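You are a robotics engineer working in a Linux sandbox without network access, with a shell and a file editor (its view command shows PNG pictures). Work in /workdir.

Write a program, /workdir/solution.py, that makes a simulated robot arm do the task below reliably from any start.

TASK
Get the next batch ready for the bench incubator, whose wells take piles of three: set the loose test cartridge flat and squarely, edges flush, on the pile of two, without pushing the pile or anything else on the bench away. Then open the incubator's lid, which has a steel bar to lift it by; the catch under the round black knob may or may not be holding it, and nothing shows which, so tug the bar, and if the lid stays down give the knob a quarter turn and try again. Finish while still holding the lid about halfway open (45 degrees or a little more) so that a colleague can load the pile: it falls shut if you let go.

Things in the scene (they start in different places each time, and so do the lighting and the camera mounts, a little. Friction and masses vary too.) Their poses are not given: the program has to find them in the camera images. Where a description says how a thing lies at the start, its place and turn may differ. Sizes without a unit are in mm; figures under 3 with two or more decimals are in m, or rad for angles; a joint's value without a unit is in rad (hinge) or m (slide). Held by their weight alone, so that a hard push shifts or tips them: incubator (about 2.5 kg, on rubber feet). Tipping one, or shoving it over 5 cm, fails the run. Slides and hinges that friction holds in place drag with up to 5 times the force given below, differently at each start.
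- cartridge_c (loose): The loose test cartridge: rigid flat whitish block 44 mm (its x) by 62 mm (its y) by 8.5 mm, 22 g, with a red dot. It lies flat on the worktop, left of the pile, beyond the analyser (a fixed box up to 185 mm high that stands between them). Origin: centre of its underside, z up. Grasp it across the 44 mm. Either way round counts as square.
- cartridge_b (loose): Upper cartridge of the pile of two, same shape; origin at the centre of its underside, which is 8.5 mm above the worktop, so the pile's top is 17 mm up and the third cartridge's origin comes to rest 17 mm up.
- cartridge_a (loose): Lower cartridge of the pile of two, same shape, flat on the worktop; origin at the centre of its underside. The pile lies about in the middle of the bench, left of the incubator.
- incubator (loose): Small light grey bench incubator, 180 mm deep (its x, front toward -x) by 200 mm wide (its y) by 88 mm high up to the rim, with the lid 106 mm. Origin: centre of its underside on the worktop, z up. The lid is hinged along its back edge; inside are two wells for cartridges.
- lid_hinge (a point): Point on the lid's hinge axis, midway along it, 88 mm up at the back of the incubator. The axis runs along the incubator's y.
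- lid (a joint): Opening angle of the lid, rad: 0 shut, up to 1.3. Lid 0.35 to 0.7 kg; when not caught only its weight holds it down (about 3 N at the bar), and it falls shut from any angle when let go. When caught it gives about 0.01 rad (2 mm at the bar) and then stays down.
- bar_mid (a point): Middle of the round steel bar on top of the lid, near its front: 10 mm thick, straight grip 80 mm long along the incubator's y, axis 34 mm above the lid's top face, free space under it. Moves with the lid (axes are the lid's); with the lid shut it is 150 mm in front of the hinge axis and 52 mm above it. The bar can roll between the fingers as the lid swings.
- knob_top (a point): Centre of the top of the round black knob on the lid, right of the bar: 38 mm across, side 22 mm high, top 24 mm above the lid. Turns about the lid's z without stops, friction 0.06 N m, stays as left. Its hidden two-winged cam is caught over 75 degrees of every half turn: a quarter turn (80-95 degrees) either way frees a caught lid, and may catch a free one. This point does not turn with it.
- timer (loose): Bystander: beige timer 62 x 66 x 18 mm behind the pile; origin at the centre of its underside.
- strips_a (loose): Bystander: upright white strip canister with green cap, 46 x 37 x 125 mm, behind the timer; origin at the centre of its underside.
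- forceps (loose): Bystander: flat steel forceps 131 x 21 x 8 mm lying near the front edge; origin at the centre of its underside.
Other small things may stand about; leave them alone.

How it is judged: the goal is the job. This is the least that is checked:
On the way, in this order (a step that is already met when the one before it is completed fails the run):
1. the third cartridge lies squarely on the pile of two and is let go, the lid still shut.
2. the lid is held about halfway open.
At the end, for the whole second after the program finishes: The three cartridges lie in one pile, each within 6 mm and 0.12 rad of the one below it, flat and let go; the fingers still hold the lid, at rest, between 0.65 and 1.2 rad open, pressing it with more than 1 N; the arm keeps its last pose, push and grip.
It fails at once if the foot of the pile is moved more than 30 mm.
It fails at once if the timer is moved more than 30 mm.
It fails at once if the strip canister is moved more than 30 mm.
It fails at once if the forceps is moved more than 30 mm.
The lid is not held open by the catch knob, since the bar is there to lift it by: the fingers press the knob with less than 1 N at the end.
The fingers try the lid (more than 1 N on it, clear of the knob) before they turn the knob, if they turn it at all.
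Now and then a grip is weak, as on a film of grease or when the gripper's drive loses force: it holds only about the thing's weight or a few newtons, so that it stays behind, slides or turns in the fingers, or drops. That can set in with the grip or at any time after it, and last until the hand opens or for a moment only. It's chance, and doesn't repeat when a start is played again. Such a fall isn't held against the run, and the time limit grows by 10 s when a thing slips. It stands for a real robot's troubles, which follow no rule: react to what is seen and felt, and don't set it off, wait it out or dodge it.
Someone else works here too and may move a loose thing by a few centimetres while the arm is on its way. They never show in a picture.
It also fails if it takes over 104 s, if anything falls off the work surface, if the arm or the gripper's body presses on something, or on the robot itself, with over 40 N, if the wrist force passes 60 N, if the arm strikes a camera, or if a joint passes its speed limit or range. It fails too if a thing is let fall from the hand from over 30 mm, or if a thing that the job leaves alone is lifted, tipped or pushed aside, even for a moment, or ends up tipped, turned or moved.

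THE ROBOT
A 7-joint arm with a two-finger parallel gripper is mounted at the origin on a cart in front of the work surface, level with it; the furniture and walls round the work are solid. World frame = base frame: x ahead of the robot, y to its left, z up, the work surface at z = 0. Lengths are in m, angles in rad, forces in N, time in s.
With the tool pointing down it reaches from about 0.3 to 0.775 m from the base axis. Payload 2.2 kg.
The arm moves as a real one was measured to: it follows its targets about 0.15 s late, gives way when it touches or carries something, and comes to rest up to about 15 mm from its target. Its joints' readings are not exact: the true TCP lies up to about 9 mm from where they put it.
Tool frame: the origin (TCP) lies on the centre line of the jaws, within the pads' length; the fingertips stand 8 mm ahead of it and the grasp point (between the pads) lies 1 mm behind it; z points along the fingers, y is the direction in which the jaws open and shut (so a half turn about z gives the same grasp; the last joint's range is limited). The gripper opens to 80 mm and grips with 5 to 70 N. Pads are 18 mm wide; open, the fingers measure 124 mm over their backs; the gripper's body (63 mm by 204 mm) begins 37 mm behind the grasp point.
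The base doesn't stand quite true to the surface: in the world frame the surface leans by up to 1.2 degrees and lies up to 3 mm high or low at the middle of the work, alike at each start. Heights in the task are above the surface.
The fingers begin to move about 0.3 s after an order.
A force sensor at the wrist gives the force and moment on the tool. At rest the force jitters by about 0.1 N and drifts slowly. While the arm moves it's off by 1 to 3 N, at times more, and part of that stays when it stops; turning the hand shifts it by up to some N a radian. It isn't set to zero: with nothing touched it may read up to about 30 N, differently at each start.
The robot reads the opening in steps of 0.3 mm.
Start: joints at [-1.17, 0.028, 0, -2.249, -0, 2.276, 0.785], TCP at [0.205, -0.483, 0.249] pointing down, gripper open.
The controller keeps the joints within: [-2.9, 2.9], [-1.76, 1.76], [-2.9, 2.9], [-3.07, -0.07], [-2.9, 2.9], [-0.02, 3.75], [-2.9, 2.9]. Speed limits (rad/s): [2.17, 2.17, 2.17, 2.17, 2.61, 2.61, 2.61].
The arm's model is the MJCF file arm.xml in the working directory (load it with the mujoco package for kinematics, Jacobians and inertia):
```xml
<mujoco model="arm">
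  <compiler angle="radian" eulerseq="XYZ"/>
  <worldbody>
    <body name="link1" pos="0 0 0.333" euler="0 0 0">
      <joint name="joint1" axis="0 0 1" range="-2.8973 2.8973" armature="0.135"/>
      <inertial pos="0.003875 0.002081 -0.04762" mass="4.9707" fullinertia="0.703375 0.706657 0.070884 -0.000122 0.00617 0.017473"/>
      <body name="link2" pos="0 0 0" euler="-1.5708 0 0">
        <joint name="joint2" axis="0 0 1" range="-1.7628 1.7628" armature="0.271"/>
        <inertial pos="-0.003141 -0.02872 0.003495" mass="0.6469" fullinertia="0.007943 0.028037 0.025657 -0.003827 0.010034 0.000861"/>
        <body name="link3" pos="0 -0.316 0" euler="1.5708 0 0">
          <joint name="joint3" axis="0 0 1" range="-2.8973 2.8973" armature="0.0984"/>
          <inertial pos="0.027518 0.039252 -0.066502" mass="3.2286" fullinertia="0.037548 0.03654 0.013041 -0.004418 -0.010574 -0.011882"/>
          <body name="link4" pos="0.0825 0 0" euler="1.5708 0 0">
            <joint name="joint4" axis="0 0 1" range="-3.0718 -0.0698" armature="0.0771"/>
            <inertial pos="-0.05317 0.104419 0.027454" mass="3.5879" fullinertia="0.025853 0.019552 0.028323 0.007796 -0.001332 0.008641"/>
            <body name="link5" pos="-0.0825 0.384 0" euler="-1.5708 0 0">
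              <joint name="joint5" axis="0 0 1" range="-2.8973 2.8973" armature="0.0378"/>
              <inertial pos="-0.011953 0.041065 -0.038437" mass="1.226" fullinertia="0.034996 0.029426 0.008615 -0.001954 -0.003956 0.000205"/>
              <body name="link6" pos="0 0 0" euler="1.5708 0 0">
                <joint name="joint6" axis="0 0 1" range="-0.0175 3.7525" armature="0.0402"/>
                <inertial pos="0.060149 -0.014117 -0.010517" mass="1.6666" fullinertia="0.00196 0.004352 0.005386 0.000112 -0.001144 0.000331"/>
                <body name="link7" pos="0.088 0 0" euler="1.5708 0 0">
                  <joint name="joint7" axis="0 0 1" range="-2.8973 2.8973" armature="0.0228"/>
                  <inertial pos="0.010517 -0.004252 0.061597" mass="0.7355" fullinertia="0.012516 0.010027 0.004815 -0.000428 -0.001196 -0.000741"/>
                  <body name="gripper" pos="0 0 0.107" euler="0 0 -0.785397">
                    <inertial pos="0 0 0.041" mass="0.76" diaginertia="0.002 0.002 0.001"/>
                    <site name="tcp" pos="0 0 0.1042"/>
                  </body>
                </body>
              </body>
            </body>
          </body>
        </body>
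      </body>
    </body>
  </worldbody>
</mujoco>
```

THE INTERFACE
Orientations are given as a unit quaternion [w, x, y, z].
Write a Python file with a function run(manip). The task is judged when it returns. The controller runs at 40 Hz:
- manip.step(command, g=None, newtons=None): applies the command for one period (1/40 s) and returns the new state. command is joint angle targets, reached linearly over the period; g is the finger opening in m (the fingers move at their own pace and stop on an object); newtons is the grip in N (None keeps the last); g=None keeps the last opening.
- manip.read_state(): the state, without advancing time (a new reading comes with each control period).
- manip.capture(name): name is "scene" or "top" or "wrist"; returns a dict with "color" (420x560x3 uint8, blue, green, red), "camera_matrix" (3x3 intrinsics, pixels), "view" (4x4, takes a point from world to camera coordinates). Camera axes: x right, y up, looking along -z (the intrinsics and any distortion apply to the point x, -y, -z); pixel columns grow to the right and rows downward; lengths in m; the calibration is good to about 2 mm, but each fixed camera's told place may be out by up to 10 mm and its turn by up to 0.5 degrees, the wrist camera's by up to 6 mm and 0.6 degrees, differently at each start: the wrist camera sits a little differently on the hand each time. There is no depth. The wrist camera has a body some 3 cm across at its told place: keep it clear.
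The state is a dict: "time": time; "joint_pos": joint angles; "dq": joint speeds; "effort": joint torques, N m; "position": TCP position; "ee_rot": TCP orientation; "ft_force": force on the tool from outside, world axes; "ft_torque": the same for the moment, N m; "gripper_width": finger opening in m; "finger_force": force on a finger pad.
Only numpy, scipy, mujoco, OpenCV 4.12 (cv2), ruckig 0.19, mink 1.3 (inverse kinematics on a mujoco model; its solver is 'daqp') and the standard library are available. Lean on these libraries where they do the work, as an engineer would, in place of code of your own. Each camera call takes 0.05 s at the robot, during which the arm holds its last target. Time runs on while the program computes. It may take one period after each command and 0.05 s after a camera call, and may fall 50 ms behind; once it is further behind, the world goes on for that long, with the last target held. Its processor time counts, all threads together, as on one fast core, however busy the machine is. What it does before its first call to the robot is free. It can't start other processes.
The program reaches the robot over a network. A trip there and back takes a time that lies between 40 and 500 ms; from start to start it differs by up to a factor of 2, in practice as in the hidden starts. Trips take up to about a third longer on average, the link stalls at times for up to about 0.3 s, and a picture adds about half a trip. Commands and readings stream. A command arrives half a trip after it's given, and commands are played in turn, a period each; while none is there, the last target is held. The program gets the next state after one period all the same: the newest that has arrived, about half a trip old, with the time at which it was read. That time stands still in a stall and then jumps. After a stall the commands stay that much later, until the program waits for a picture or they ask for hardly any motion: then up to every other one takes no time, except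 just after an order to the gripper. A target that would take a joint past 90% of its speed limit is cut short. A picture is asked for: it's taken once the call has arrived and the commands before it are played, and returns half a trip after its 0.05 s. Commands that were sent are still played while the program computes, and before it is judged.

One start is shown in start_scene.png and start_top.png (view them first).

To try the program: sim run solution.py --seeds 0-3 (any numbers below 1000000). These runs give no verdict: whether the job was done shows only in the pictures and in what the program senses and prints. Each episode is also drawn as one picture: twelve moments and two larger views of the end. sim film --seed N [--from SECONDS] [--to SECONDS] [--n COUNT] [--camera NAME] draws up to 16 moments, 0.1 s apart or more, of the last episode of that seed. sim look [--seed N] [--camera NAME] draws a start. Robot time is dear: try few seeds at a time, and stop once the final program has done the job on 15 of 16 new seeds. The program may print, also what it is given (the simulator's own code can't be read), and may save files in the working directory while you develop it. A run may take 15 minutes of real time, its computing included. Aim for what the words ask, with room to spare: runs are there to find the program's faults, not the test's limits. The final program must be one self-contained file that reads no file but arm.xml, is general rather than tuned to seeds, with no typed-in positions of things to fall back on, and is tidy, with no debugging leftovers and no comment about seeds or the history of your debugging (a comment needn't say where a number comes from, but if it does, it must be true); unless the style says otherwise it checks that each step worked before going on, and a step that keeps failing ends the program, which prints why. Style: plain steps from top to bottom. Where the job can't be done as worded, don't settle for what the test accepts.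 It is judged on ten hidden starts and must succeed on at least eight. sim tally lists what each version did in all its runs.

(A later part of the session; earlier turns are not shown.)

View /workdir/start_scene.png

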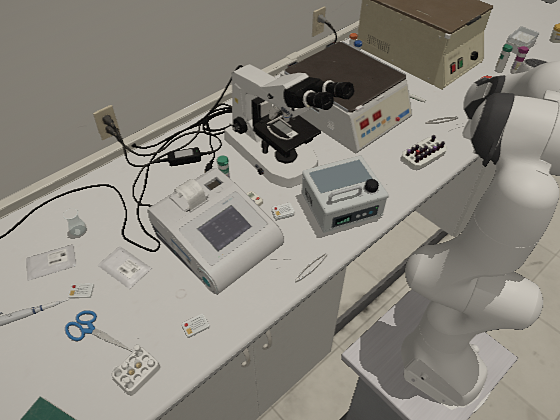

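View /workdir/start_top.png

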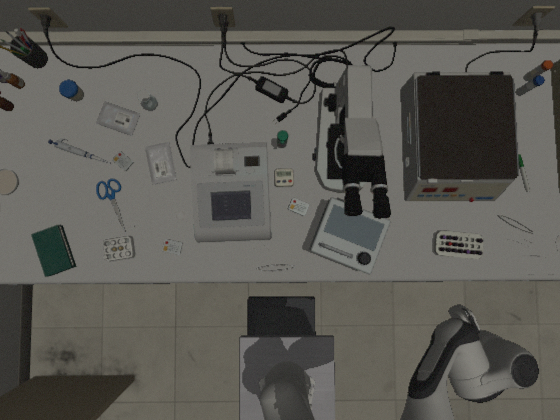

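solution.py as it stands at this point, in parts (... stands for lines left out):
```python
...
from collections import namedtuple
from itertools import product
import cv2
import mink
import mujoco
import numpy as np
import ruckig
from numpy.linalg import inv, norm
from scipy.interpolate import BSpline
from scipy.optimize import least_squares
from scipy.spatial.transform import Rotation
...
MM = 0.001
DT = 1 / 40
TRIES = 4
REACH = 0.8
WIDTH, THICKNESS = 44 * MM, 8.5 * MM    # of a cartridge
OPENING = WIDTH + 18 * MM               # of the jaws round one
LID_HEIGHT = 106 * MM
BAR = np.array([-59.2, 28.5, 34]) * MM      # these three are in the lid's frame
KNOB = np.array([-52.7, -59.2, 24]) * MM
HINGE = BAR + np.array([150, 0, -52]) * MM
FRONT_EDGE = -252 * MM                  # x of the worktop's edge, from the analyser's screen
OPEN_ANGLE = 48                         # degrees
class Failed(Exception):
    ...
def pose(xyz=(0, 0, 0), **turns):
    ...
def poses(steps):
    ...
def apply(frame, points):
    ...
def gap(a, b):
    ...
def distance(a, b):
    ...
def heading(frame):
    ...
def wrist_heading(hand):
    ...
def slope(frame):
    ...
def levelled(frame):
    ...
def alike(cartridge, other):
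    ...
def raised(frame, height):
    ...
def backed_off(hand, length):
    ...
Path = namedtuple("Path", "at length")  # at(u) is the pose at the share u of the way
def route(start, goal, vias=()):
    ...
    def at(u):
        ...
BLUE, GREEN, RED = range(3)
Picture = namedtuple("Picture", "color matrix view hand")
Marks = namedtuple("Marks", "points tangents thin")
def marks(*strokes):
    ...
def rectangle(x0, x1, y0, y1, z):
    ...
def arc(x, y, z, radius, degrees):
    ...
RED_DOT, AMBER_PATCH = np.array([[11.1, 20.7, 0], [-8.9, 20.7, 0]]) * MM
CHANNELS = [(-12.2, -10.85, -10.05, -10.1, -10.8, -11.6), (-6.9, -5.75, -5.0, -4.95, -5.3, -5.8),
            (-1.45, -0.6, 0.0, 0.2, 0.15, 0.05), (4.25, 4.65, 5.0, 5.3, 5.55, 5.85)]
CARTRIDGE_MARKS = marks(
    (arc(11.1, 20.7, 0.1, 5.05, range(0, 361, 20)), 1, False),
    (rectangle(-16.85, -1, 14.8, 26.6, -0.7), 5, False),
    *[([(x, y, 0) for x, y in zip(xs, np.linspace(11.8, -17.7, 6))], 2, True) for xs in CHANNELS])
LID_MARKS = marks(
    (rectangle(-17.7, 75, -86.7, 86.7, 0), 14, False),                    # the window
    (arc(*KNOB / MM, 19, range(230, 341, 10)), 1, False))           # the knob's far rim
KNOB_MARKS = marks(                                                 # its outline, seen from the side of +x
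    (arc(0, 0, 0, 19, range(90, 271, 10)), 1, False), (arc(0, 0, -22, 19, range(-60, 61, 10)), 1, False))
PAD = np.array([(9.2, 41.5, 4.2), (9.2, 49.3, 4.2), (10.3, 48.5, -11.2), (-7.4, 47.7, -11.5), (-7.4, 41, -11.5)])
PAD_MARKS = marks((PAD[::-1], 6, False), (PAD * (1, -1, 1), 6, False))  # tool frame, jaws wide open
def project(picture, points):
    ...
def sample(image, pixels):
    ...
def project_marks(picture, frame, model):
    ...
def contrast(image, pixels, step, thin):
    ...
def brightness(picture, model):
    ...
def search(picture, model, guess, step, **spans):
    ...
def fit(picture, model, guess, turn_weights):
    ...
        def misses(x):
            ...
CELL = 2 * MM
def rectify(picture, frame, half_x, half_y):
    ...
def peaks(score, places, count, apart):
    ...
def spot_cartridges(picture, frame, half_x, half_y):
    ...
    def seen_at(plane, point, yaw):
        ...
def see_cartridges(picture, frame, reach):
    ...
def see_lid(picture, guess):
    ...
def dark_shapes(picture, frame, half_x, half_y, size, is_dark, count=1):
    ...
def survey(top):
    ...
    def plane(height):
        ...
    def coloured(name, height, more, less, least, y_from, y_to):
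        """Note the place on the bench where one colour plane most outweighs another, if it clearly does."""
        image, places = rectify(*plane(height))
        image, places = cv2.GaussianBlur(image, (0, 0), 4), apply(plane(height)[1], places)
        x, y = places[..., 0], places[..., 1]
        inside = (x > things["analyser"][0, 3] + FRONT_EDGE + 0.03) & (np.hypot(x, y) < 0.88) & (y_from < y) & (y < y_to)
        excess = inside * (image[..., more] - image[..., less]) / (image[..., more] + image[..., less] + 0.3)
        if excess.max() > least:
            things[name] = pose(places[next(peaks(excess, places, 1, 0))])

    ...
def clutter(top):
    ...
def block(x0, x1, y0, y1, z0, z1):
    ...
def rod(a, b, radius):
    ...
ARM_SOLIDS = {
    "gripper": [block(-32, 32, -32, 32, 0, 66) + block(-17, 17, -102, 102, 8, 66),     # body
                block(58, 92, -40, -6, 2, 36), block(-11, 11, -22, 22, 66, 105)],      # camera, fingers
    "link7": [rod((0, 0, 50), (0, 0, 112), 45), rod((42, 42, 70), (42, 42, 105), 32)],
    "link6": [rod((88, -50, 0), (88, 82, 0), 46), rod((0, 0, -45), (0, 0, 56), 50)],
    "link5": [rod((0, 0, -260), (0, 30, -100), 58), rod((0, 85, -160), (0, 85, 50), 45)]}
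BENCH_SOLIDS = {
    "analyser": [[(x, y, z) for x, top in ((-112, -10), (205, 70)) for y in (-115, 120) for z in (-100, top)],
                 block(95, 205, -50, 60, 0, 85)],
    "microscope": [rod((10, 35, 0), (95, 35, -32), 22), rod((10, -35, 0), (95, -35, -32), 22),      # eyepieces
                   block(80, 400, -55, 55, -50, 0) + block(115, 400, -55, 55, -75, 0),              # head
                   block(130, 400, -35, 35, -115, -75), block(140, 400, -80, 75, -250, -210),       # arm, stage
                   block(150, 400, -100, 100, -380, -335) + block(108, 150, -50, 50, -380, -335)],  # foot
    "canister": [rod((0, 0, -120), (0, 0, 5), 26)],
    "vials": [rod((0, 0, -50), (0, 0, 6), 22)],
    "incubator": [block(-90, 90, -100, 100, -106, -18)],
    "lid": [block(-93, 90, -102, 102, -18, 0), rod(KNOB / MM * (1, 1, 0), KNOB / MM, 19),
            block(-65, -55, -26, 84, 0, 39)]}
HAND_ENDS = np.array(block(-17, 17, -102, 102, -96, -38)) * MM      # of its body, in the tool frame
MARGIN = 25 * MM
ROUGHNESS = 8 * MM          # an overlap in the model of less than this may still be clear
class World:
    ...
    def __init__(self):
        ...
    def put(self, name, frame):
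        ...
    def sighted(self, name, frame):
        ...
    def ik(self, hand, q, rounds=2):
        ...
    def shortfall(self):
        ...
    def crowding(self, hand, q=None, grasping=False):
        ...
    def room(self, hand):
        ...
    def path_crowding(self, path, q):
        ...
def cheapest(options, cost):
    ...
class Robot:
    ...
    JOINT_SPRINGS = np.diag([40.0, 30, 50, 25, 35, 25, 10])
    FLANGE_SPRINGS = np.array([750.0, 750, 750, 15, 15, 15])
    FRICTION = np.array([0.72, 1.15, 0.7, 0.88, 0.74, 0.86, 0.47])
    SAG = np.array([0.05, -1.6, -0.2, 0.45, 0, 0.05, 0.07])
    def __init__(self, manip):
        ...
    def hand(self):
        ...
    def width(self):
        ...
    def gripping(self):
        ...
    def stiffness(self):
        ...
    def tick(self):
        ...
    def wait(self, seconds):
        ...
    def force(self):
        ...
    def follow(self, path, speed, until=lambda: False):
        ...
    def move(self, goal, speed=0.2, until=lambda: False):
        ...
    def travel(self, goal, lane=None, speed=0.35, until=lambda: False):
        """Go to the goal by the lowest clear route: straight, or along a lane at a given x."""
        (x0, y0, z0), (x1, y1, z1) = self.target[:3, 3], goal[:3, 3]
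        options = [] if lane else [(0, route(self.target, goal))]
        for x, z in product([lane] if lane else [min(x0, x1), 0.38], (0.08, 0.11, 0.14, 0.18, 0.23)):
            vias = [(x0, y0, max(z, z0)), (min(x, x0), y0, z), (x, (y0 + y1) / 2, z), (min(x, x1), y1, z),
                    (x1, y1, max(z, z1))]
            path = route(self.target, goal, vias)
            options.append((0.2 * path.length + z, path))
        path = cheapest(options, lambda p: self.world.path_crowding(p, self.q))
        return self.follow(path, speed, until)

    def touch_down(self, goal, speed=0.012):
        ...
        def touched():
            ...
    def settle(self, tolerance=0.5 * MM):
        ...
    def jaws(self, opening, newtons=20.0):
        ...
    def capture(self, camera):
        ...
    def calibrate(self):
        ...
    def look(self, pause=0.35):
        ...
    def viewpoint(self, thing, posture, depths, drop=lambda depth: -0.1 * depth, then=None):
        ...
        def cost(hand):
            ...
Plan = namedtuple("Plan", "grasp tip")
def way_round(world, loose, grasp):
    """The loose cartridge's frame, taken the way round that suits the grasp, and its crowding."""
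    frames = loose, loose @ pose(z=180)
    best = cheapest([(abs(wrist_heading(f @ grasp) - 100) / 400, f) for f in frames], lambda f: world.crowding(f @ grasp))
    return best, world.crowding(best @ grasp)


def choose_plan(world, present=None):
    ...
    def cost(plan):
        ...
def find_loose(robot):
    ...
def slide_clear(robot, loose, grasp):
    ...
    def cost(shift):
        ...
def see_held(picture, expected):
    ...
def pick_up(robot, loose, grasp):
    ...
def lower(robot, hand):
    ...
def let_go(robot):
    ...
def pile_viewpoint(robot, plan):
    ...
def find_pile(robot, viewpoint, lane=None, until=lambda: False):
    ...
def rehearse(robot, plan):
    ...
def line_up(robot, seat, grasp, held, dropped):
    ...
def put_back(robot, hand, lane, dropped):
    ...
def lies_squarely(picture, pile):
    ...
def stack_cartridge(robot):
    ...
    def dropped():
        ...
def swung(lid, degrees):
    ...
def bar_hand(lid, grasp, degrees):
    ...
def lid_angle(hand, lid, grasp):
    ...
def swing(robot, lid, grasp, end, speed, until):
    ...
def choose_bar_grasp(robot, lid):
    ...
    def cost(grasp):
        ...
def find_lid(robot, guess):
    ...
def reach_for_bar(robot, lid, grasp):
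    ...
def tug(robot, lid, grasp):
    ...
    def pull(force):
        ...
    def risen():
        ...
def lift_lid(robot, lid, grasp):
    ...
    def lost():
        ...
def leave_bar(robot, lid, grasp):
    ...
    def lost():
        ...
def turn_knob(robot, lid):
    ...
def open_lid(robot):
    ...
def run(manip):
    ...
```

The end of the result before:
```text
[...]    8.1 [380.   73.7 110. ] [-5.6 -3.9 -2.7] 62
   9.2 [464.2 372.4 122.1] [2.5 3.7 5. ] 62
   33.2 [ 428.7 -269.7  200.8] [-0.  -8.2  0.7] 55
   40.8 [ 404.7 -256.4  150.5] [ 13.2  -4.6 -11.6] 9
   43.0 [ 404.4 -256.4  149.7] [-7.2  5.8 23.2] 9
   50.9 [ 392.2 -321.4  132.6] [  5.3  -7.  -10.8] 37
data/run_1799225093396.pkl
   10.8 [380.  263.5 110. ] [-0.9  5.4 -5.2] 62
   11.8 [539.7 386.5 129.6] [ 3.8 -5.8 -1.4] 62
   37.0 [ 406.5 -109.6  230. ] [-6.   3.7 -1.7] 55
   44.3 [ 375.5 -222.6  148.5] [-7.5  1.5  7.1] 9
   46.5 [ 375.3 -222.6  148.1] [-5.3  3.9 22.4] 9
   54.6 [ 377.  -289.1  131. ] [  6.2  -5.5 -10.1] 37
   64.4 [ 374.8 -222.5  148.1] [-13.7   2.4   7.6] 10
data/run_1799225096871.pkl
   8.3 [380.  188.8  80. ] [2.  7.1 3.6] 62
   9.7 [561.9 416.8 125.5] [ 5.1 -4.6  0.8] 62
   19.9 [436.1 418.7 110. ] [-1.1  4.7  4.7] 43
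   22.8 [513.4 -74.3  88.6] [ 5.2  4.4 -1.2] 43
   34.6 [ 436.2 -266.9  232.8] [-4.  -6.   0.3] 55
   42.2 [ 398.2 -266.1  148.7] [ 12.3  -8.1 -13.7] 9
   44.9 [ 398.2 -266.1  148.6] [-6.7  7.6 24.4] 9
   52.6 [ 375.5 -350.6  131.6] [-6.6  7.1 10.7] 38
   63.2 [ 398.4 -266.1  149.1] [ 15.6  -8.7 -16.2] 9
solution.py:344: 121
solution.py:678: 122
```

```bash
cd /workdir && python3 - <<'E'
s=open('solution.py').read()
def rep(a,b,n=1):
    global s
    assert s.count(a)==n,(a,s.count(a));s=s.replace(a,b)
rep("options.append((0.2 * path.length + z, path))","options.append((0.2 * path.length + (3 if lane else 1) * z, path))")
rep('''        x, y = places[..., 0], places[..., 1]
        inside = (x > things["analyser"][0, 3] + FRONT_EDGE + 0.03) & (np.hypot(x, y) < 0.88) & (y_from < y) & (y < y_to)
''','''        x, y, edge = places[..., 0], places[..., 1], things["analyser"][0, 3] + FRONT_EDGE
        inside = (x > edge + 0.03) & (np.hypot(x, y) < 0.88) & (y_from < y) & (y < y_to)
''')
rep('''    best = cheapest([(abs(wrist_heading(f @ grasp) - 100) / 400, f) for f in frames], lambda f: world.crowding(f @ grasp))
''','''    options = [(abs(wrist_heading(frame @ grasp) - 100) / 400, frame) for frame in frames]
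    best = cheapest(options, lambda frame: world.crowding(frame @ grasp))
''')
open('solution.py','w').write(s)
E
sed -n '1,40p;305,505p' solution.py
```

```bash
cd /workdir && sed -n '505,960p' solution.py
```

```text
"""Put the loose cartridge on the pile, then open the incubator's lid halfway and hold it.

The top camera gives the layout of the bench and the wrist camera the exact poses. The hand's
postures and routes are chosen against a rough solid model of what was seen.
Poses are 4x4 matrices. A cartridge's frame and the lid's lie in the middle of their top faces.
The job itself is at the end of the file, in stack_cartridge, open_lid and run.
"""
from collections import namedtuple
from itertools import product

import cv2
import mink
import mujoco
import numpy as np
import ruckig
from numpy.linalg import inv, norm
from scipy.interpolate import BSpline
from scipy.optimize import least_squares
from scipy.spatial.transform import Rotation

cv2.setNumThreads(1)

MM = 0.001
DT = 1 / 40
TRIES = 4
REACH = 0.8

WIDTH, THICKNESS = 44 * MM, 8.5 * MM    # of a cartridge
OPENING = WIDTH + 18 * MM               # of the jaws round one
LID_HEIGHT = 106 * MM
BAR = np.array([-59.2, 28.5, 34]) * MM      # these three are in the lid's frame
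KNOB = np.array([-52.7, -59.2, 24]) * MM
HINGE = BAR + np.array([150, 0, -52]) * MM
FRONT_EDGE = -252 * MM                  # x of the worktop's edge, from the analyser's screen
OPEN_ANGLE = 48                         # degrees


class Failed(Exception):
    """A step cannot be done; the message says why."""

    score = cv2.matchTemplate(np.pad(image.mean(axis=2), cells, mode="edge"), template, cv2.TM_CCOEFF_NORMED)
    return [(frame @ pose(places[cell]), score[cell]) for cell in peaks(score, places, count, size)]


def survey(top):
    """Rough poses of everything that matters, from the top camera's picture of the arm's reach."""
    def plane(height):
        return top, pose([0.55, 0, height]), 0.25, 0.62

    within_reach = [c for c in spot_cartridges(*plane(1.5 * THICKNESS)) if norm(c[:2, 3]) < REACH]
    if len(within_reach) < 2:
        raise Failed("the top camera does not show both the loose cartridge and the pile")
    pile, loose = sorted(within_reach[:2], key=lambda c: c[1, 3])
    pile, loose = (search(top, CARTRIDGE_MARKS, c, 1, x=(3 * MM, 7), y=(3 * MM, 7), yaw=(0.2, 13))[0]
                   for c in (pile, loose))
    things = {"loose": raised(loose, -THICKNESS / 2), "pile": alike(raised(pile, THICKNESS / 2), np.eye(4))}

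    knobs = dark_shapes(*plane(LID_HEIGHT + KNOB[2] / 2), 0.028, lambda x, y: np.hypot(x, y) < 0.02, count=5)
    lids = []
    for (knob, roundness), yaw in product(knobs, range(-80, 81, 8)):
        if knob[1, 3] < pile[1, 3]:
            lid, clearness = search(top, LID_MARKS, knob @ pose(z=yaw) @ pose(KNOB * (-1, -1, -0.5)), 1.5,
                                    x=(6 * MM, 5), y=(6 * MM, 5), yaw=(0.06, 5))
            lids.append((lid, clearness * roundness ** 2))
    things["lid"], likeness = max(lids, key=lambda lid: lid[1], default=(None, 0))
    if likeness < 0.15:
        raise Failed("the top camera does not show the incubator")
    things["incubator"], things["worktop"] = things["lid"], np.eye(4)

    between = top, pose([0.55, (loose + pile)[1, 3] / 2, 0.1]), 0.25, (loose - pile)[1, 3] / 2
    screens = dark_shapes(*between, 0.085, lambda x, y: (abs(x) < 0.046) & (abs(y) < 0.063))
    eyepieces = dark_shapes(*plane(0.38), 0.06, lambda x, y: (x > 0) & (abs(abs(y) - 0.035) < 0.021))
    things["analyser"], things["microscope"] = screens[0][0], eyepieces[0][0]

    def coloured(name, height, more, less, least, y_from, y_to):
        """Note the place on the bench where one colour plane most outweighs another, if it clearly does."""
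        image, places = rectify(*plane(height))
        image, places = cv2.GaussianBlur(image, (0, 0), 4), apply(plane(height)[1], places)
        x, y, edge = places[..., 0], places[..., 1], things["analyser"][0, 3] + FRONT_EDGE
        inside = (x > edge + 0.03) & (np.hypot(x, y) < 0.88) & (y_from < y) & (y < y_to)
        excess = inside * (image[..., more] - image[..., less]) / (image[..., more] + image[..., less] + 0.3)
        if excess.max() > least:
            things[name] = pose(places[next(peaks(excess, places, 1, 0))])

    coloured("canister", 0.12, GREEN, RED, 0.12, things["lid"][1, 3], things["analyser"][1, 3])
    coloured("vials", 0.05, RED, BLUE, 0.022, loose[1, 3] + 0.045, REACH)
    return things


def clutter(top):
    """Points of the worktop, 4 mm apart, at which the top camera shows something other than bare surface."""
    image, places = rectify(top, pose([0.55, 0, 0]), 0.25, 0.62)
    shades = np.log(cv2.GaussianBlur(image.mean(axis=2), (0, 0), 1.2) + 0.1)
    busy = cv2.morphologyEx(shades, cv2.MORPH_GRADIENT, np.ones((5, 5))) > 0.055
    return places[::2, ::2][busy[::2, ::2]] + (0.55, 0, 0)


# ---------------------------------------------------------------- the solid model

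def block(x0, x1, y0, y1, z0, z1):
    return list(product((x0, x1), (y0, y1), (z0, z1)))


def rod(a, b, radius):
    plane = Rotation.align_vectors(np.subtract(b, a), (0, 0, 1))[0]
    rim = plane.apply(arc(0, 0, 0, radius, range(0, 360, 30)))
    return [*(rim + a), *(rim + b)]


# Convex hulls, in mm. The analyser's frame is at its screen, the microscope's between the ends
# of its eyepieces and those of the canister and the rack's vials at their caps.
ARM_SOLIDS = {
    "gripper": [block(-32, 32, -32, 32, 0, 66) + block(-17, 17, -102, 102, 8, 66),     # body
                block(58, 92, -40, -6, 2, 36), block(-11, 11, -22, 22, 66, 105)],      # camera, fingers
    "link7": [rod((0, 0, 50), (0, 0, 112), 45), rod((42, 42, 70), (42, 42, 105), 32)],
    "link6": [rod((88, -50, 0), (88, 82, 0), 46), rod((0, 0, -45), (0, 0, 56), 50)],
    "link5": [rod((0, 0, -260), (0, 30, -100), 58), rod((0, 85, -160), (0, 85, 50), 45)]}
BENCH_SOLIDS = {
    "analyser": [[(x, y, z) for x, top in ((-112, -10), (205, 70)) for y in (-115, 120) for z in (-100, top)],
                 block(95, 205, -50, 60, 0, 85)],
    "microscope": [rod((10, 35, 0), (95, 35, -32), 22), rod((10, -35, 0), (95, -35, -32), 22),      # eyepieces
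                   block(80, 400, -55, 55, -50, 0) + block(115, 400, -55, 55, -75, 0),              # head
                   block(130, 400, -35, 35, -115, -75), block(140, 400, -80, 75, -250, -210),       # arm, stage
                   block(150, 400, -100, 100, -380, -335) + block(108, 150, -50, 50, -380, -335)],  # foot
    "canister": [rod((0, 0, -120), (0, 0, 5), 26)],
    "vials": [rod((0, 0, -50), (0, 0, 6), 22)],
    "incubator": [block(-90, 90, -100, 100, -106, -18)],
    "lid": [block(-93, 90, -102, 102, -18, 0), rod(KNOB / MM * (1, 1, 0), KNOB / MM, 19),
            block(-65, -55, -26, 84, 0, 39)]}
HAND_ENDS = np.array(block(-17, 17, -102, 102, -96, -38)) * MM      # of its body, in the tool frame
MARGIN = 25 * MM
ROUGHNESS = 8 * MM          # an overlap in the model of less than this may still be clear


class World:
    """Kinematics of the arm, and how near it comes to the things on the bench."""

    def __init__(self):
        spec = mujoco.MjSpec.from_file("arm.xml")
        for name in BENCH_SOLIDS:
            spec.worldbody.add_body(name=name, mocap=True, pos=(0, 0, -5))
        for name, hulls in (ARM_SOLIDS | BENCH_SOLIDS).items():
            for i, corners in enumerate(hulls):
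                spec.add_mesh(name=f"{name}{i}", uservert=np.ravel(corners) * MM)
                spec.body(name).add_geom(name=f"{name}{i}", type=mujoco.mjtGeom.mjGEOM_MESH, meshname=f"{name}{i}",
                                         contype=name in ARM_SOLIDS, conaffinity=name in BENCH_SOLIDS,
                                         margin=MARGIN * (name in ARM_SOLIDS))
        spec.option.disableflags |= mujoco.mjtDisableBit.mjDSBL_MULTICCD
        self.model = spec.compile()
        self.config = mink.Configuration(self.model)
        self.tcp_task = mink.FrameTask("tcp", "site", 1.0, 1.0, lm_damping=0.1)
        self.elbow_task = mink.PostureTask(self.model, [0, 0, 0.01, 0, 0, 0, 0])
        self.elbow_task.set_target(np.zeros(7))
        self.limits = [mink.ConfigurationLimit(self.model, min_distance_from_limits=0.08)]
        self.things, self.aligned = {}, False
        self.clutter = np.empty((0, 3))     # in the worktop's frame
        self.grasp_pair = {self.model.geom("gripper2").id, self.model.geom("lid2").id}

    def put(self, name, frame):
        self.things[name] = frame
        if name in BENCH_SOLIDS:
            index = self.model.body(name).mocapid[0]
            self.config.data.mocap_pos[index] = frame[:3, 3]
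            self.config.data.mocap_quat[index] = Rotation.from_matrix(frame[:3, :3]).as_quat(scalar_first=True)

    def sighted(self, name, frame):
        """Take a pose from the wrist camera. The first one shows the top camera's error, which all
        the things share, unless the difference is so large that this thing must have been moved."""
        shift = gap(self.things[name], frame)[0] * (1, 1, 0)
        if not self.aligned and norm(shift) < 32 * MM:
            for other in self.things:
                self.put(other, pose(shift) @ self.things[other])
        self.aligned = True
        self.put(name, frame)
        return frame

    def ik(self, hand, q, rounds=2):
        self.config.update(q)
        self.tcp_task.set_target(mink.SE3.from_matrix(hand))
        for _ in range(rounds):
            speed = mink.solve_ik(self.config, [self.tcp_task, self.elbow_task], 1, "daqp", 1e-6, limits=self.limits)
            self.config.integrate_inplace(speed, 1.0)
        return self.config.q

    def shortfall(self):
        """How far the last solution of ik is from the pose asked for."""
        return norm(self.tcp_task.compute_error(self.config))

    def crowding(self, hand, q=None, grasping=False):
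        """A cost for the pose: 0 with room all round, 1 at a touch, more beyond or out of reach.
        q is a set of joint angles near the pose, if one is known."""
        if q is None:
            bearing = np.arctan2(hand[1, 3], hand[0, 3])
            twist = np.clip(np.pi / 4 + bearing - np.radians(wrist_heading(hand)), -2.8, 2.8)
            q = self.ik(hand, np.array([bearing, 0.3, 0, -2.2, 0, 2.5, twist]), 3)
        self.ik(hand, q)
        mujoco.mj_collision(self.model, self.config.data)
        contacts = [c for c in self.config.data.contact if not (grasping and set(c.geom) == self.grasp_pair)]
        unreached = max(self.shortfall() - 5 * MM, 0) / MM
        _, _, elbow, _, forearm, wrist, _ = self.config.q
        # A wrist that is nearly straight is singular: passing round that posture winds the forearm up.
        awkward = norm([elbow / 0.4, max(abs(forearm) - 1.4, 0) / 0.6, max(wrist - 2.85, 0) / 0.2]) ** 2
        return unreached + awkward + sum((1 - c.dist / MARGIN) ** 2 + max(-c.dist, 0) / (5 * MM) for c in contacts)

    def room(self, hand):
        """The least gap between the arm and the things on the bench; negative for an overlap."""
        self.crowding(hand)
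        return min((contact.dist for contact in self.config.data.contact), default=MARGIN)

    def path_crowding(self, path, q):
        self.config.update(q)
        return max(self.crowding(path.at(u), self.config.q)
                   for u in np.linspace(0, 1, int(path.length / 0.028) + 3)[1:])


def cheapest(options, cost):
    """The option of least cost. Options are (dislike, value); cost(value) is never negative."""
    best, least = None, np.inf
    for dislike, value in sorted(options, key=lambda option: option[0]):
        if dislike >= least:
            break
        total = dislike + cost(value)
        if total < least:
            best, least = value, total
    return best


# ---------------------------------------------------------------- the robot

class Robot:
    """Moves the arm and takes pictures. The arm acts as springs, at its joints and at its flange,
    that pull against dry friction; the targets are sent ahead by what that friction takes."""

    JOINT_SPRINGS = np.diag([40.0, 30, 50, 25, 35, 25, 10])
    FLANGE_SPRINGS = np.array([750.0, 750, 750, 15, 15, 15])
    FRICTION = np.array([0.72, 1.15, 0.7, 0.88, 0.74, 0.86, 0.47])
    SAG = np.array([0.05, -1.6, -0.2, 0.45, 0, 0.05, 0.07])

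    def __init__(self, manip):
        self.world = World()
        self.manip = manip
```

```text
        self.manip = manip
        self.state = manip.read_state()
        self.q = self.state["joint_pos"].copy()
        self.target = self.hand
        self.sense = np.zeros(7)        # the way each joint last moved, -1 to 1
        self.trim = self.SAG.copy()     # steady torque errors, refined in settle
        self.opening, self.grip = 0.08, 20.0
        self.told_mount = self.mount = None

    @property
    def hand(self):
        result = pose(self.state["position"])
        result[:3, :3] = Rotation.from_quat(self.state["ee_rot"], scalar_first=True).as_matrix()
        return result

    @property
    def width(self):
        return self.state["gripper_width"]

    @property
    def gripping(self):
        return self.state["finger_force"] > self.grip / 4

    def stiffness(self):
        self.world.config.update(self.q)
        jacobian = self.world.config.get_frame_jacobian("gripper", "body")
        return self.JOINT_SPRINGS + jacobian.T * self.FLANGE_SPRINGS @ jacobian

    def tick(self):
        lead = np.linalg.solve(self.stiffness(), self.trim + self.FRICTION * self.sense)
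        self.state = self.manip.step(self.q + lead, self.opening, self.grip)

    def wait(self, seconds):
        """Hold still for so long by the robot's own clock, which outlasts a stall of the link."""
        end = self.state["time"] + seconds
        while self.state["time"] < end:
            self.tick()

    def force(self):
        """The wrist force, averaged over a moment."""
        readings = []
        for _ in range(5):
            self.tick()
            readings.append(self.state["ft_force"])
        return np.mean(readings, axis=0)

    def follow(self, path, speed, until=lambda: False):
        """Run along the path. Returns True if until() cut it short."""
        ask = ruckig.InputParameter(1)
        ask.target_position, ask.max_velocity = [path.length], [speed]
        ask.max_acceleration, ask.max_jerk = [0.8], [4.0]
        profile = ruckig.Trajectory(1)
        ruckig.Ruckig(1).calculate(ask, profile)
        t = 0
        while t < profile.duration:
            self.target = path.at(profile.at_time(t + DT)[0][0] / path.length)
            step = self.world.ik(self.target, self.q) - self.q
            if self.world.shortfall() > 0.04:
                raise Failed("the way leads out of the arm's reach")
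            share = 1 / np.clip(abs(step).max() / (1.6 * DT), 1, None)      # slow down for the fastest joint
            step, t = share * step, t + max(share, 0.1) * DT
            self.sense = np.clip(self.sense + step / 0.001, -1, 1)
            self.q = self.q + step
            if speed < 0.03:
                self.wait(DT / 5)   # feeling the way: no step without a fresh reading
            else:
                self.tick()
            if until():
                return True
        return False

    def move(self, goal, speed=0.2, until=lambda: False):
        return self.follow(route(self.target, goal), speed, until)

    def travel(self, goal, lane=None, speed=0.35, until=lambda: False):
        """Go to the goal by the lowest clear route: straight, or along a lane at a given x."""
        (x0, y0, z0), (x1, y1, z1) = self.target[:3, 3], goal[:3, 3]
        options = [] if lane else [(0, route(self.target, goal))]
        for x, z in product([lane] if lane else [min(x0, x1), 0.38], (0.08, 0.11, 0.14, 0.18, 0.23)):
            vias = [(x0, y0, max(z, z0)), (min(x, x0), y0, z), (x, (y0 + y1) / 2, z), (min(x, x1), y1, z),
                    (x1, y1, max(z, z1))]
            path = route(self.target, goal, vias)
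            options.append((0.2 * path.length + (3 if lane else 1) * z, path))
        path = cheapest(options, lambda p: self.world.path_crowding(p, self.q))
        return self.follow(path, speed, until)

    def touch_down(self, goal, speed=0.012):
        """Move slowly to the goal. Returns True if something bore up against the hand before it."""
        rest = self.force()[2]

        def touched():
            return self.state["ft_force"][2] - rest > 1.5

        stopped = self.move(goal, speed, touched)
        self.wait(0.35)
        return stopped or touched()

    def settle(self, tolerance=0.5 * MM):
        """Bring the measured pose to the target. Returns a picture taken at rest there."""
        for corrections_left in (3, 2, 1, 0):
            picture = self.look(0.45)
            shift, turn = gap(self.hand, self.target)
            if not corrections_left or (norm(shift) < tolerance and norm(turn) < 12 * tolerance):
                break
            error = self.q - self.state["joint_pos"]
            self.trim = np.clip(self.trim + self.stiffness() @ error, self.SAG - 1.5, self.SAG + 1.5)
            self.sense = np.where(abs(error) > 0.0007, np.sign(error), self.sense)
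        if norm(shift) > 6 * MM:
            raise Failed("something keeps the arm from its target")
        return picture

    def jaws(self, opening, newtons=20.0):
        """Open or shut the fingers and wait until they stand still. Returns their width."""
        self.opening, self.grip = opening, newtons
        start, deadline = self.width, self.state["time"] + 2
        while self.state["time"] < deadline:
            before = self.width
            self.wait(0.12)
            arrived = abs(self.width - opening) < 2 * MM or (self.gripping and self.width < start - 1 * MM)
            if arrived and abs(self.width - before) < 0.4 * MM:
                break
        return self.width

    def capture(self, camera):
        shot = self.manip.capture(camera)
        self.state = self.manip.read_state()
        return Picture(shot["color"], shot["camera_matrix"], shot["view"], self.hand)

    def calibrate(self):
        """Find how the wrist camera really sits on the hand from where it sees the open pads."""
        picture = self.capture("wrist")
        self.told_mount = inv(picture.view @ picture.hand)
        picture = picture._replace(view=inv(self.told_mount))
        near, _ = search(picture, PAD_MARKS, np.eye(4), 3, x=(9 * MM, 19), y=(8 * MM, 17), z=(9 * MM, 13))
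        pads = fit(picture, PAD_MARKS, near, (1e4, 1e4, 100))
        if pads is None:
            raise Failed("the wrist camera does not show the finger pads")
        self.mount = inv(pads) @ self.told_mount

    def look(self, pause=0.35):
        self.wait(pause)
        picture = self.capture("wrist")
        hand = inv(self.told_mount @ picture.view)
        return picture._replace(view=inv(hand @ self.mount), hand=hand)

    def viewpoint(self, thing, posture, depths, drop=lambda depth: -0.1 * depth, then=None):
        """A clear pose near the posture from which the wrist camera shows the thing, drop(depth)
        below the middle of its picture. Near depths and small changes of posture come first.
        then is a pose to which the way on should be clear too."""
        options = []
        for depth, aside, tilt, lean in product(depths, (0, 0.25), (0, 15, 30), (0, -15)):
            hand = posture @ pose(x=-tilt, y=lean)
            in_hand = apply(self.mount, np.array([[aside * depth, -drop(depth), -depth]]))[0]
            hand[:3, 3] = thing[:3, 3] - hand[:3, :3] @ in_hand
            if hand[2, 3] > thing[2, 3] + 0.035:
                options.append((depth + 0.2 * aside + (tilt - lean) / 300, hand))

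        def cost(hand):
            onward = [] if then is None else map(route(hand, then).at, (0.35, 0.7))
            return max(self.world.crowding(place) for place in (hand, *onward))

        return cheapest(options, cost)


# ---------------------------------------------------------------- the cartridge

# grasp is the hand's pose in the cartridge's frame; tip is that frame as it is set down, seen from its seat.
Plan = namedtuple("Plan", "grasp tip")


def way_round(world, loose, grasp):
    """The loose cartridge's frame, taken the way round that suits the grasp, and its crowding."""
    frames = loose, loose @ pose(z=180)
    options = [(abs(wrist_heading(frame @ grasp) - 100) / 400, frame) for frame in frames]
    best = cheapest(options, lambda frame: world.crowding(frame @ grasp))
    return best, world.crowding(best @ grasp)


def choose_plan(world, present=None):
    """A grasp across the 44 mm that has room at both ends of the carry. Where the hand's body would meet
    a neighbour of the pile, it tips away and sets one long edge down first. The present plan is kept
    while it will do."""
    options = [] if present is None else [(-1.5, present)]
    for turn, lean, shift in product((90, 270), (0, 12, -12, 22, -22, 32, -32), (0, 8, -8, 15, -15)):
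        lowest_corner = 8 * np.cos(np.radians(lean)) + 9 * abs(np.sin(np.radians(lean)))
        grasp = pose(z=turn) @ pose([shift * MM, 0, (1.5 + lowest_corner) * MM - THICKNESS], x=180, y=lean)
        dislike = 0.3 * (turn == 270) + (lean / (45 if lean > 0 else 35)) ** 2 + (shift / 30) ** 2
        options.append((dislike, Plan(grasp, np.eye(4))))
        for degrees in (12, -12, 20, -20, -27):
            edge = np.array([np.sign(degrees) * WIDTH / 2, 0, -THICKNESS])
            tip = pose(edge, y=degrees) @ pose(-edge)
            if apply(tip @ grasp, HAND_ENDS)[:, 2].min() > (0 if degrees > 0 else -10 * MM):   # timer, forceps
                options.append((dislike + 1.2 + (degrees / 25) ** 2, Plan(grasp, tip)))

    def cost(plan):
        hand = world.things["pile"] @ plan.tip @ plan.grasp
        return (min(2 * way_round(world, world.things["loose"], plan.grasp)[1], 3)      # it can be slid clear
                + 2 * world.crowding(raised(hand, THICKNESS)) + world.crowding(raised(hand, 0.035)))

    return cheapest(options, cost)


def find_loose(robot):
    """Look for the loose cartridge where it is thought to be, from further off if need be."""
    guess, pile = robot.world.things["loose"], robot.world.things["pile"]
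    robot.opening = OPENING
    posture = pose(z=90 + np.clip(heading(alike(guess, np.eye(4))), -45, 45), x=180)
    for depths in ((0.21, 0.25), (0.32, 0.36)):
        robot.travel(robot.viewpoint(guess, posture, depths))
        picture = robot.look()
        for level in (-THICKNESS, THICKNESS):       # on the worktop, or on the pile
            for found in see_cartridges(picture, pose([*guess[:2, 3], pile[2, 3] + level]), 0.6 * depths[0]):
                is_pile = distance(found, pile) < 0.025 and found[2, 3] < pile[2, 3] + THICKNESS / 2
                if not is_pile and norm(found[:2, 3]) < REACH:
                    return robot.world.sighted("loose", levelled(found))
    raise Failed("the loose cartridge is nowhere to be seen")


def slide_clear(robot, loose, grasp):
    """Press the fingertips on the cartridge and draw it along the worktop to where the grasp has room."""
    world = robot.world
    pile, edge = world.things["pile"], world.things["analyser"][0, 3] + FRONT_EDGE
    hand = cheapest([(abs(turn - 90) / 400, pose(loose[:3, 3] + (0, 0, 8 * MM), z=turn, x=180))
                     for turn in range(-30, 211, 30)], world.crowding)
    options = []
    for bearing, length in product(range(0, 360, 30), np.arange(0.015, 0.16, 0.007)):
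        shift = pose(length * pose(z=bearing)[:3, 0])
        away = gap(pile, loose)[0] @ shift[:3, 3] > 0
        if (shift @ loose)[0, 3] > edge + 0.022 and distance(shift @ loose, pile) > (0.095 if away else 0.095 + length):
            options.append((15 * length, shift))
    others = apply(inv(loose) @ world.things["worktop"], world.clutter)[:, :2]
    others = others[(norm(others, axis=1) < 0.22) & np.any(abs(others) > (0.034, 0.043), axis=1)]

    def cost(shift):
        way = (inv(loose) @ shift @ loose)[:2, 3]
        met = [np.all(abs(others - share * way) < (half_width, 0.031), axis=1)      # at the end, by the fingers too
               for share, half_width in ((0.25, 0.022), (0.5, 0.022), (0.75, 0.022), (1, 0.04))]
        return (3 * way_round(world, shift @ loose, grasp)[1] + world.crowding(shift @ hand)
                + 0.06 * np.any(met, axis=0).sum())

    shift = cheapest(options, cost)
    if shift is None or world.room(hand) < -ROUGHNESS:
        raise Failed("the cartridge lies where the hand cannot get at it")
    robot.opening = 0.012
    robot.travel(raised(hand, 0.025))
    robot.move(raised(hand, 0.008))
    robot.settle(2 * MM)
    if robot.touch_down(raised(hand, -6 * MM), 0.015):
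        robot.move(raised(robot.hand, -5 * MM), 0.05)
        robot.move(shift @ robot.target, 0.05)
        robot.wait(0.2)
        world.put("loose", shift @ loose)
    robot.move(raised(robot.target, 0.035))


def see_held(picture, expected):
    """The cartridge's pose in the hand, or None if it is not near the expected one.
    Between the pads it can only slide, and tilt about the line that joins them."""
    frame = picture.hand @ expected
    near, _ = max((search(picture, CARTRIDGE_MARKS, frame @ pose(z=turn), 2, y=(12 * MM, 17), z=(6 * MM, 9),
                          roll=(0.48, 13)) for turn in (0, 180)), key=lambda result: result[1])
    exact = fit(picture, CARTRIDGE_MARKS, near, (0, 3000, 0))
    return None if exact is None else inv(picture.hand) @ alike(exact, frame)


def pick_up(robot, loose, grasp):
    """Grip and lift the cartridge. Returns its pose in the hand, or None with the hand open."""
    robot.opening = OPENING
    robot.travel(raised(loose @ grasp, 0.03))
    found = see_cartridges(robot.settle(1.5 * MM), loose, 0.07)
    if not found or distance(found[0], loose) > 0.01:
        return None
    hand = alike(levelled(found[0]), loose) @ grasp
    robot.move(raised(hand, 0.011))
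    robot.settle(0.8 * MM)
    if robot.touch_down(hand, 0.02):
        robot.move(raised(robot.hand, 1.5 * MM))
        robot.wait(0.3)
    down, hand = distance(robot.target, hand) < 5 * MM, robot.target     # or a finger has met something else
    if down and abs(robot.jaws(0, 30.0) - WIDTH) < 3 * MM:
        robot.move(raised(hand, 0.02), 0.08)
        held = see_held(robot.look(), inv(grasp))
        if held is not None and robot.width > 0.04:
            slid = grasp @ held
            if slid[2, 3] > -2.5 * MM and slope(slid) < 6 and robot.gripping:
                return held
        if robot.width > 0.04:
            robot.touch_down(hand, 0.02)
        else:
            robot.move(raised(hand, 0.03))
    robot.jaws(OPENING)
    robot.move(raised(hand, 0.04))
    return None


def lower(robot, hand):
    """Lower the held cartridge until it bears, at or just below the given pose of the hand."""
    if not robot.touch_down(raised(hand, -1.5 * MM), 0.009):
        robot.touch_down(raised(hand, -6 * MM), 0.006)


def let_go(robot):
    robot.jaws(WIDTH + 0.011)
    robot.move(raised(robot.target, 0.025), 0.1)


def pile_viewpoint(robot, plan):
    """A pose of the hand, in the pile's frame, that shows the pile past the end of the held cartridge."""
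    pile = robot.world.things["pile"]
    corners = apply(inv(plan.grasp @ robot.mount), np.array(block(-22, 22, -31, 31, -8.5, 0)) * MM)
    end = min(corners[:, 1] / corners[:, 2])
    hand = pile @ plan.tip @ plan.grasp
    return inv(pile) @ robot.viewpoint(pile, hand, (0.15, 0.17, 0.2, 0.24), lambda depth: end * depth - 0.038,
                                       then=raised(hand, 0.035))


def find_pile(robot, viewpoint, lane=None, until=lambda: False):
    """Look at the pile, and again if it was not where it was thought to be.
    Returns its pose, or None if until() cut the way short."""
    pile = robot.world.things["pile"]
    for _ in range(TRIES):
        if robot.travel(pile @ viewpoint, lane, 0.22 if lane else 0.35, until):
            return None
        lane = None
        found = [c for c in see_cartridges(robot.look(), pile, 0.1) if abs(c[2, 3] - pile[2, 3]) < 0.018]
        if not found:
            pile = pose(-0.025 * robot.target[:3, 0] * (1, 1, 0)) @ pile    # behind the held one, perhaps
            continue
        expected, pile = pile, robot.world.sighted("pile", alike(levelled(found[0]), pile))
        if distance(expected, pile) < 0.025:
            return pile
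    raise Failed("the pile is nowhere to be seen")


def rehearse(robot, plan):
    """With the hand empty, see the pile from where it will be seen with the cartridge held, then from
    just above the place of setting down. The difference takes out the errors of the joints' readings.
    Returns the plan (another if it had no room), the viewpoint and the correction for that view."""
    robot.opening = OPENING
    for _ in range(TRIES):
        viewpoint = pile_viewpoint(robot, plan)
        pile = find_pile(robot, viewpoint)
        before, plan = plan, choose_plan(robot.world, plan)
        if plan is not before:
            continue
        hand = pile @ plan.tip @ plan.grasp
        if robot.world.room(raised(hand, THICKNESS)) < -ROUGHNESS:
            raise Failed("the hand has no room at the pile with a grasp across the 44 mm")
        robot.follow(route(robot.target, raised(hand, 0.022), [raised(hand, 0.05)[:3, 3]]), 0.2)
        near = see_cartridges(robot.settle(4 * MM), pile, 0.06)
        robot.move(raised(hand, 0.045))
        if near and distance(near[0], pile) < 9 * MM:
            return plan, viewpoint, inv(pile) @ alike(levelled(near[0]), pile)
    raise Failed("the pile cannot be made out from close by")


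def line_up(robot, seat, grasp, held, dropped):
    """Bring the held cartridge to rest just above the seat, by where it now sits in the hand.
    Returns its pose in the hand, or None if it has fallen or turned."""
    for height in (0.025, 0.008, 0.008):
        robot.move(raised(seat @ inv(held), height), 0.12, dropped)
        before, held = held, see_held(robot.settle() if height < 0.01 else robot.look(0.1), held)
        if dropped() or held is None or slope(grasp @ held) > 12:
            return None
        if height < 0.01 and distance(before, held) < 0.6 * MM:
            break
    return held


def put_back(robot, hand, lane, dropped):
    """After a slip: set the cartridge down where it was picked up, unless it has fallen."""
    robot.wait(0.5)
    if not dropped():
        print("the cartridge turned in the fingers; putting it down to grip it afresh")
        robot.move(raised(robot.target, 0.03))
        robot.travel(raised(hand, 0.05), lane, 0.22, dropped)
    if dropped():
        print("the cartridge slipped out of the fingers; fetching it")
    elif not robot.touch_down(raised(hand, 0.005), 0.02):
        lower(robot, hand)
    let_go(robot)


def lies_squarely(picture, pile):
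    expected = raised(pile, THICKNESS)
    found = see_cartridges(picture, expected, 0.1)
    if not found:
        return False
    error = inv(expected) @ alike(found[0], expected)
    print(f"the cartridge lies {norm(error[:2, 3]) / MM:.1f} mm and {abs(heading(error)):.1f} degrees off the pile")
    return norm(error[:2, 3]) < 3 * MM and abs(error[2, 3]) < 4 * MM and abs(heading(error)) < 3 and slope(error) < 6


def stack_cartridge(robot):
    """Step 1: set the loose cartridge squarely on the pile."""
    world = robot.world
    (grasp, tip), viewpoint, correction = rehearse(robot, choose_plan(world))

    def dropped():
        """Whether the fingers are empty. While they are not, the cartridge's place is noted."""
        if robot.width > 0.035 and robot.gripping:
            world.put("loose", pose([*robot.hand[:2, 3], THICKNESS]))
        return robot.width < 0.035

    for _ in range(TRIES + 2):
        # Find it, and see that the hand has room round it.
        loose, _ = way_round(world, find_loose(robot), grasp)
        from_pile = gap(world.things["pile"], loose)[0]
        if from_pile[2] > THICKNESS / 2:
            if world.room(loose @ grasp) < -ROUGHNESS:
                raise Failed("the cartridge lies askew on the pile, where the hand has no room to take it again")
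        elif world.room(loose @ grasp) < 1 * MM or norm(from_pile) < 0.08:
            print("the hand has no room round the cartridge; sliding it clear")
            slide_clear(robot, loose, grasp)
            continue

        # Pick it up.
        held = pick_up(robot, loose, grasp)
        if held is None:
            print("the cartridge moved or did not come up well; trying again")
            continue

        # Carry it over bare worktop, where it can be fetched if it falls, and line it up.
        lane = world.things["analyser"][0, 3] + FRONT_EDGE + 0.075 if norm(from_pile) > 0.15 else None
        pile = find_pile(robot, viewpoint, lane, dropped)
        seen_from = robot.target
        if pile is not None:
            seat = raised(pile @ correction, THICKNESS)
            held = line_up(robot, seat @ tip, grasp, held, dropped)
        if pile is None or held is None:
            put_back(robot, loose @ grasp, lane, dropped)
            continue

        # Set it down, and check it from where the pile was seen.
        lower(robot, seat @ tip @ inv(held))
        let_go(robot)
        robot.move(seen_from)
        if lies_squarely(robot.look(), pile):
            return
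        world.put("loose", seat)
    raise Failed("the cartridge could not be set squarely on the pile")


# ---------------------------------------------------------------- the lid

def swung(lid, degrees):
    return lid @ pose(HINGE, y=degrees) @ pose(-HINGE)


def bar_hand(lid, grasp, degrees):
    """The hand's pose with the lid open so far. It keeps its posture and lets the bar roll."""
    return pose(gap(lid @ pose(BAR), swung(lid, degrees) @ pose(BAR))[0]) @ lid @ grasp


def lid_angle(hand, lid, grasp):
    """How far open the lid is, in degrees, going by the hand that holds its bar."""
```

```bash
cd /workdir && python3 - <<'E'
s=open('solution.py').read()
def rep(a,b,n=1):
    global s
    assert s.count(a)==n,(a,s.count(a));s=s.replace(a,b)
rep('''            if apply(tip @ grasp, HAND_ENDS)[:, 2].min() > (0 if degrees > 0 else -10 * MM):   # timer, forceps
''','''            floor = 0 if degrees > 0 else -10 * MM      # above the timer behind, or the forceps in front
            if apply(tip @ grasp, HAND_ENDS)[:, 2].min() > floor:
''')
rep("# Carry it over bare worktop, where it can be fetched if it falls, and line it up.","# Carry it round the front of the analyser, where it can be fetched if it falls, and line it up.")
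rep('''WIDTH, THICKNESS = 44 * MM, 8.5 * MM    # of a cartridge
OPENING = WIDTH + 18 * MM               # of the jaws round one
''','''WIDTH, THICKNESS = 44 * MM, 8.5 * MM        # of a cartridge
OPENING = WIDTH + 18 * MM                   # of the jaws round one
''')
rep("FRONT_EDGE = -252 * MM                  #","FRONT_EDGE = -252 * MM                      #")
rep("OPEN_ANGLE = 48                         #","OPEN_ANGLE = 48                             #")
rep('''# Convex hulls, in mm. The analyser's frame is at its screen, the microscope's between the ends
# of its eyepieces and those of the canister and the rack's vials at their caps.''','''# Convex hulls, in mm. The analyser's frame is at its screen and the microscope's between the ends
# of its eyepieces; those of the canister and of the vials in the rack are at their caps.''')
rep('''    down, hand = distance(robot.target, hand) < 5 * MM, robot.target     # or a finger has met something else
''','''    down = distance(robot.target, hand) < 5 * MM    # if not, a finger stands on something else
    hand = robot.target
''')
rep('''    options = []
    for bearing, length in product(range(0, 360, 30), np.arange(0.015, 0.16, 0.007)):
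        shift = pose(length * pose(z=bearing)[:3, 0])
        away = gap(pile, loose)[0] @ shift[:3, 3] > 0
        if (shift @ loose)[0, 3] > edge + 0.022 and distance(shift @ loose, pile) > (0.095 if away else 0.095 + length):
''','''    options = []        # shifts that keep it on the worktop and off the pile
    for bearing, length in product(range(0, 360, 30), np.arange(0.015, 0.16, 0.007)):
        shift = pose(length * pose(z=bearing)[:3, 0])
        towards_pile = gap(loose, pile)[0] @ shift[:3, 3] > 0
        if (shift @ loose)[0, 3] > edge + 0.022 and distance(shift @ loose, pile) > 0.095 + towards_pile * length:
''')
open('solution.py','w').write(s)
E
awk 'length>120{print FNR": "length}' solution.py; md5sum solution.py; sim run solution.py --seeds 500-503
```

```text
0369b463a529a0d24b1dc835cd2acf5d  solution.py
seed 500: ran (52.03 s, 1.14 s of it while the program computed)
  peaks (forces smoothed over 0.04 s; joint_speed as a share of its limit): {'wrist_N': 10.54, 'joint_speed': 0.62}; upsets: ['cartridge_c was moved 22 mm at 9.3 s']
  printed:
    the cartridge lies 0.3 mm and 0.4 degrees off the pile
    holding the lid at 48 degrees
seed 501: ran (55.75 s, 2.98 s of it while the program computed)
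  peaks (forces smoothed over 0.04 s; joint_speed as a share of its limit): {'wrist_N': 12.17, 'joint_speed': 0.63}
  printed:
    the cartridge lies 1.7 mm and 0.4 degrees off the pile
    holding the lid at 48 degrees
seed 502: ran (70.43 s, 1.23 s of it while the program computed)
  peaks (forces smoothed over 0.04 s; joint_speed as a share of its limit): {'wrist_N': 10.66, 'joint_speed': 0.64}; upsets: ['cartridge_c was moved 20 mm at 9.3 s']
  printed:
    the cartridge lies 0.9 mm and 0.1 degrees off the pile
    the lid is caught; turning the knob
    holding the lid at 48 degrees
seed 503: ran (64.64 s, 1.12 s of it while the program computed)
  peaks (forces smoothed over 0.04 s; joint_speed as a share of its limit): {'wrist_N': 11.6, 'joint_speed': 0.62}
  printed:
    the cartridge lies 0.4 mm and 0.2 degrees off the pile
    the lid is caught; turning the knob
    holding the lid at 47 degrees
seed 500 drawn, picture: /workdir/pics/film_51_500.png
seed 501 drawn, picture: /workdir/pics/film_51_501.png
seed 502 drawn, picture: /workdir/pics/film_51_502.png
seed 503 drawn, picture: /workdir/pics/film_51_503.png
4 run
```

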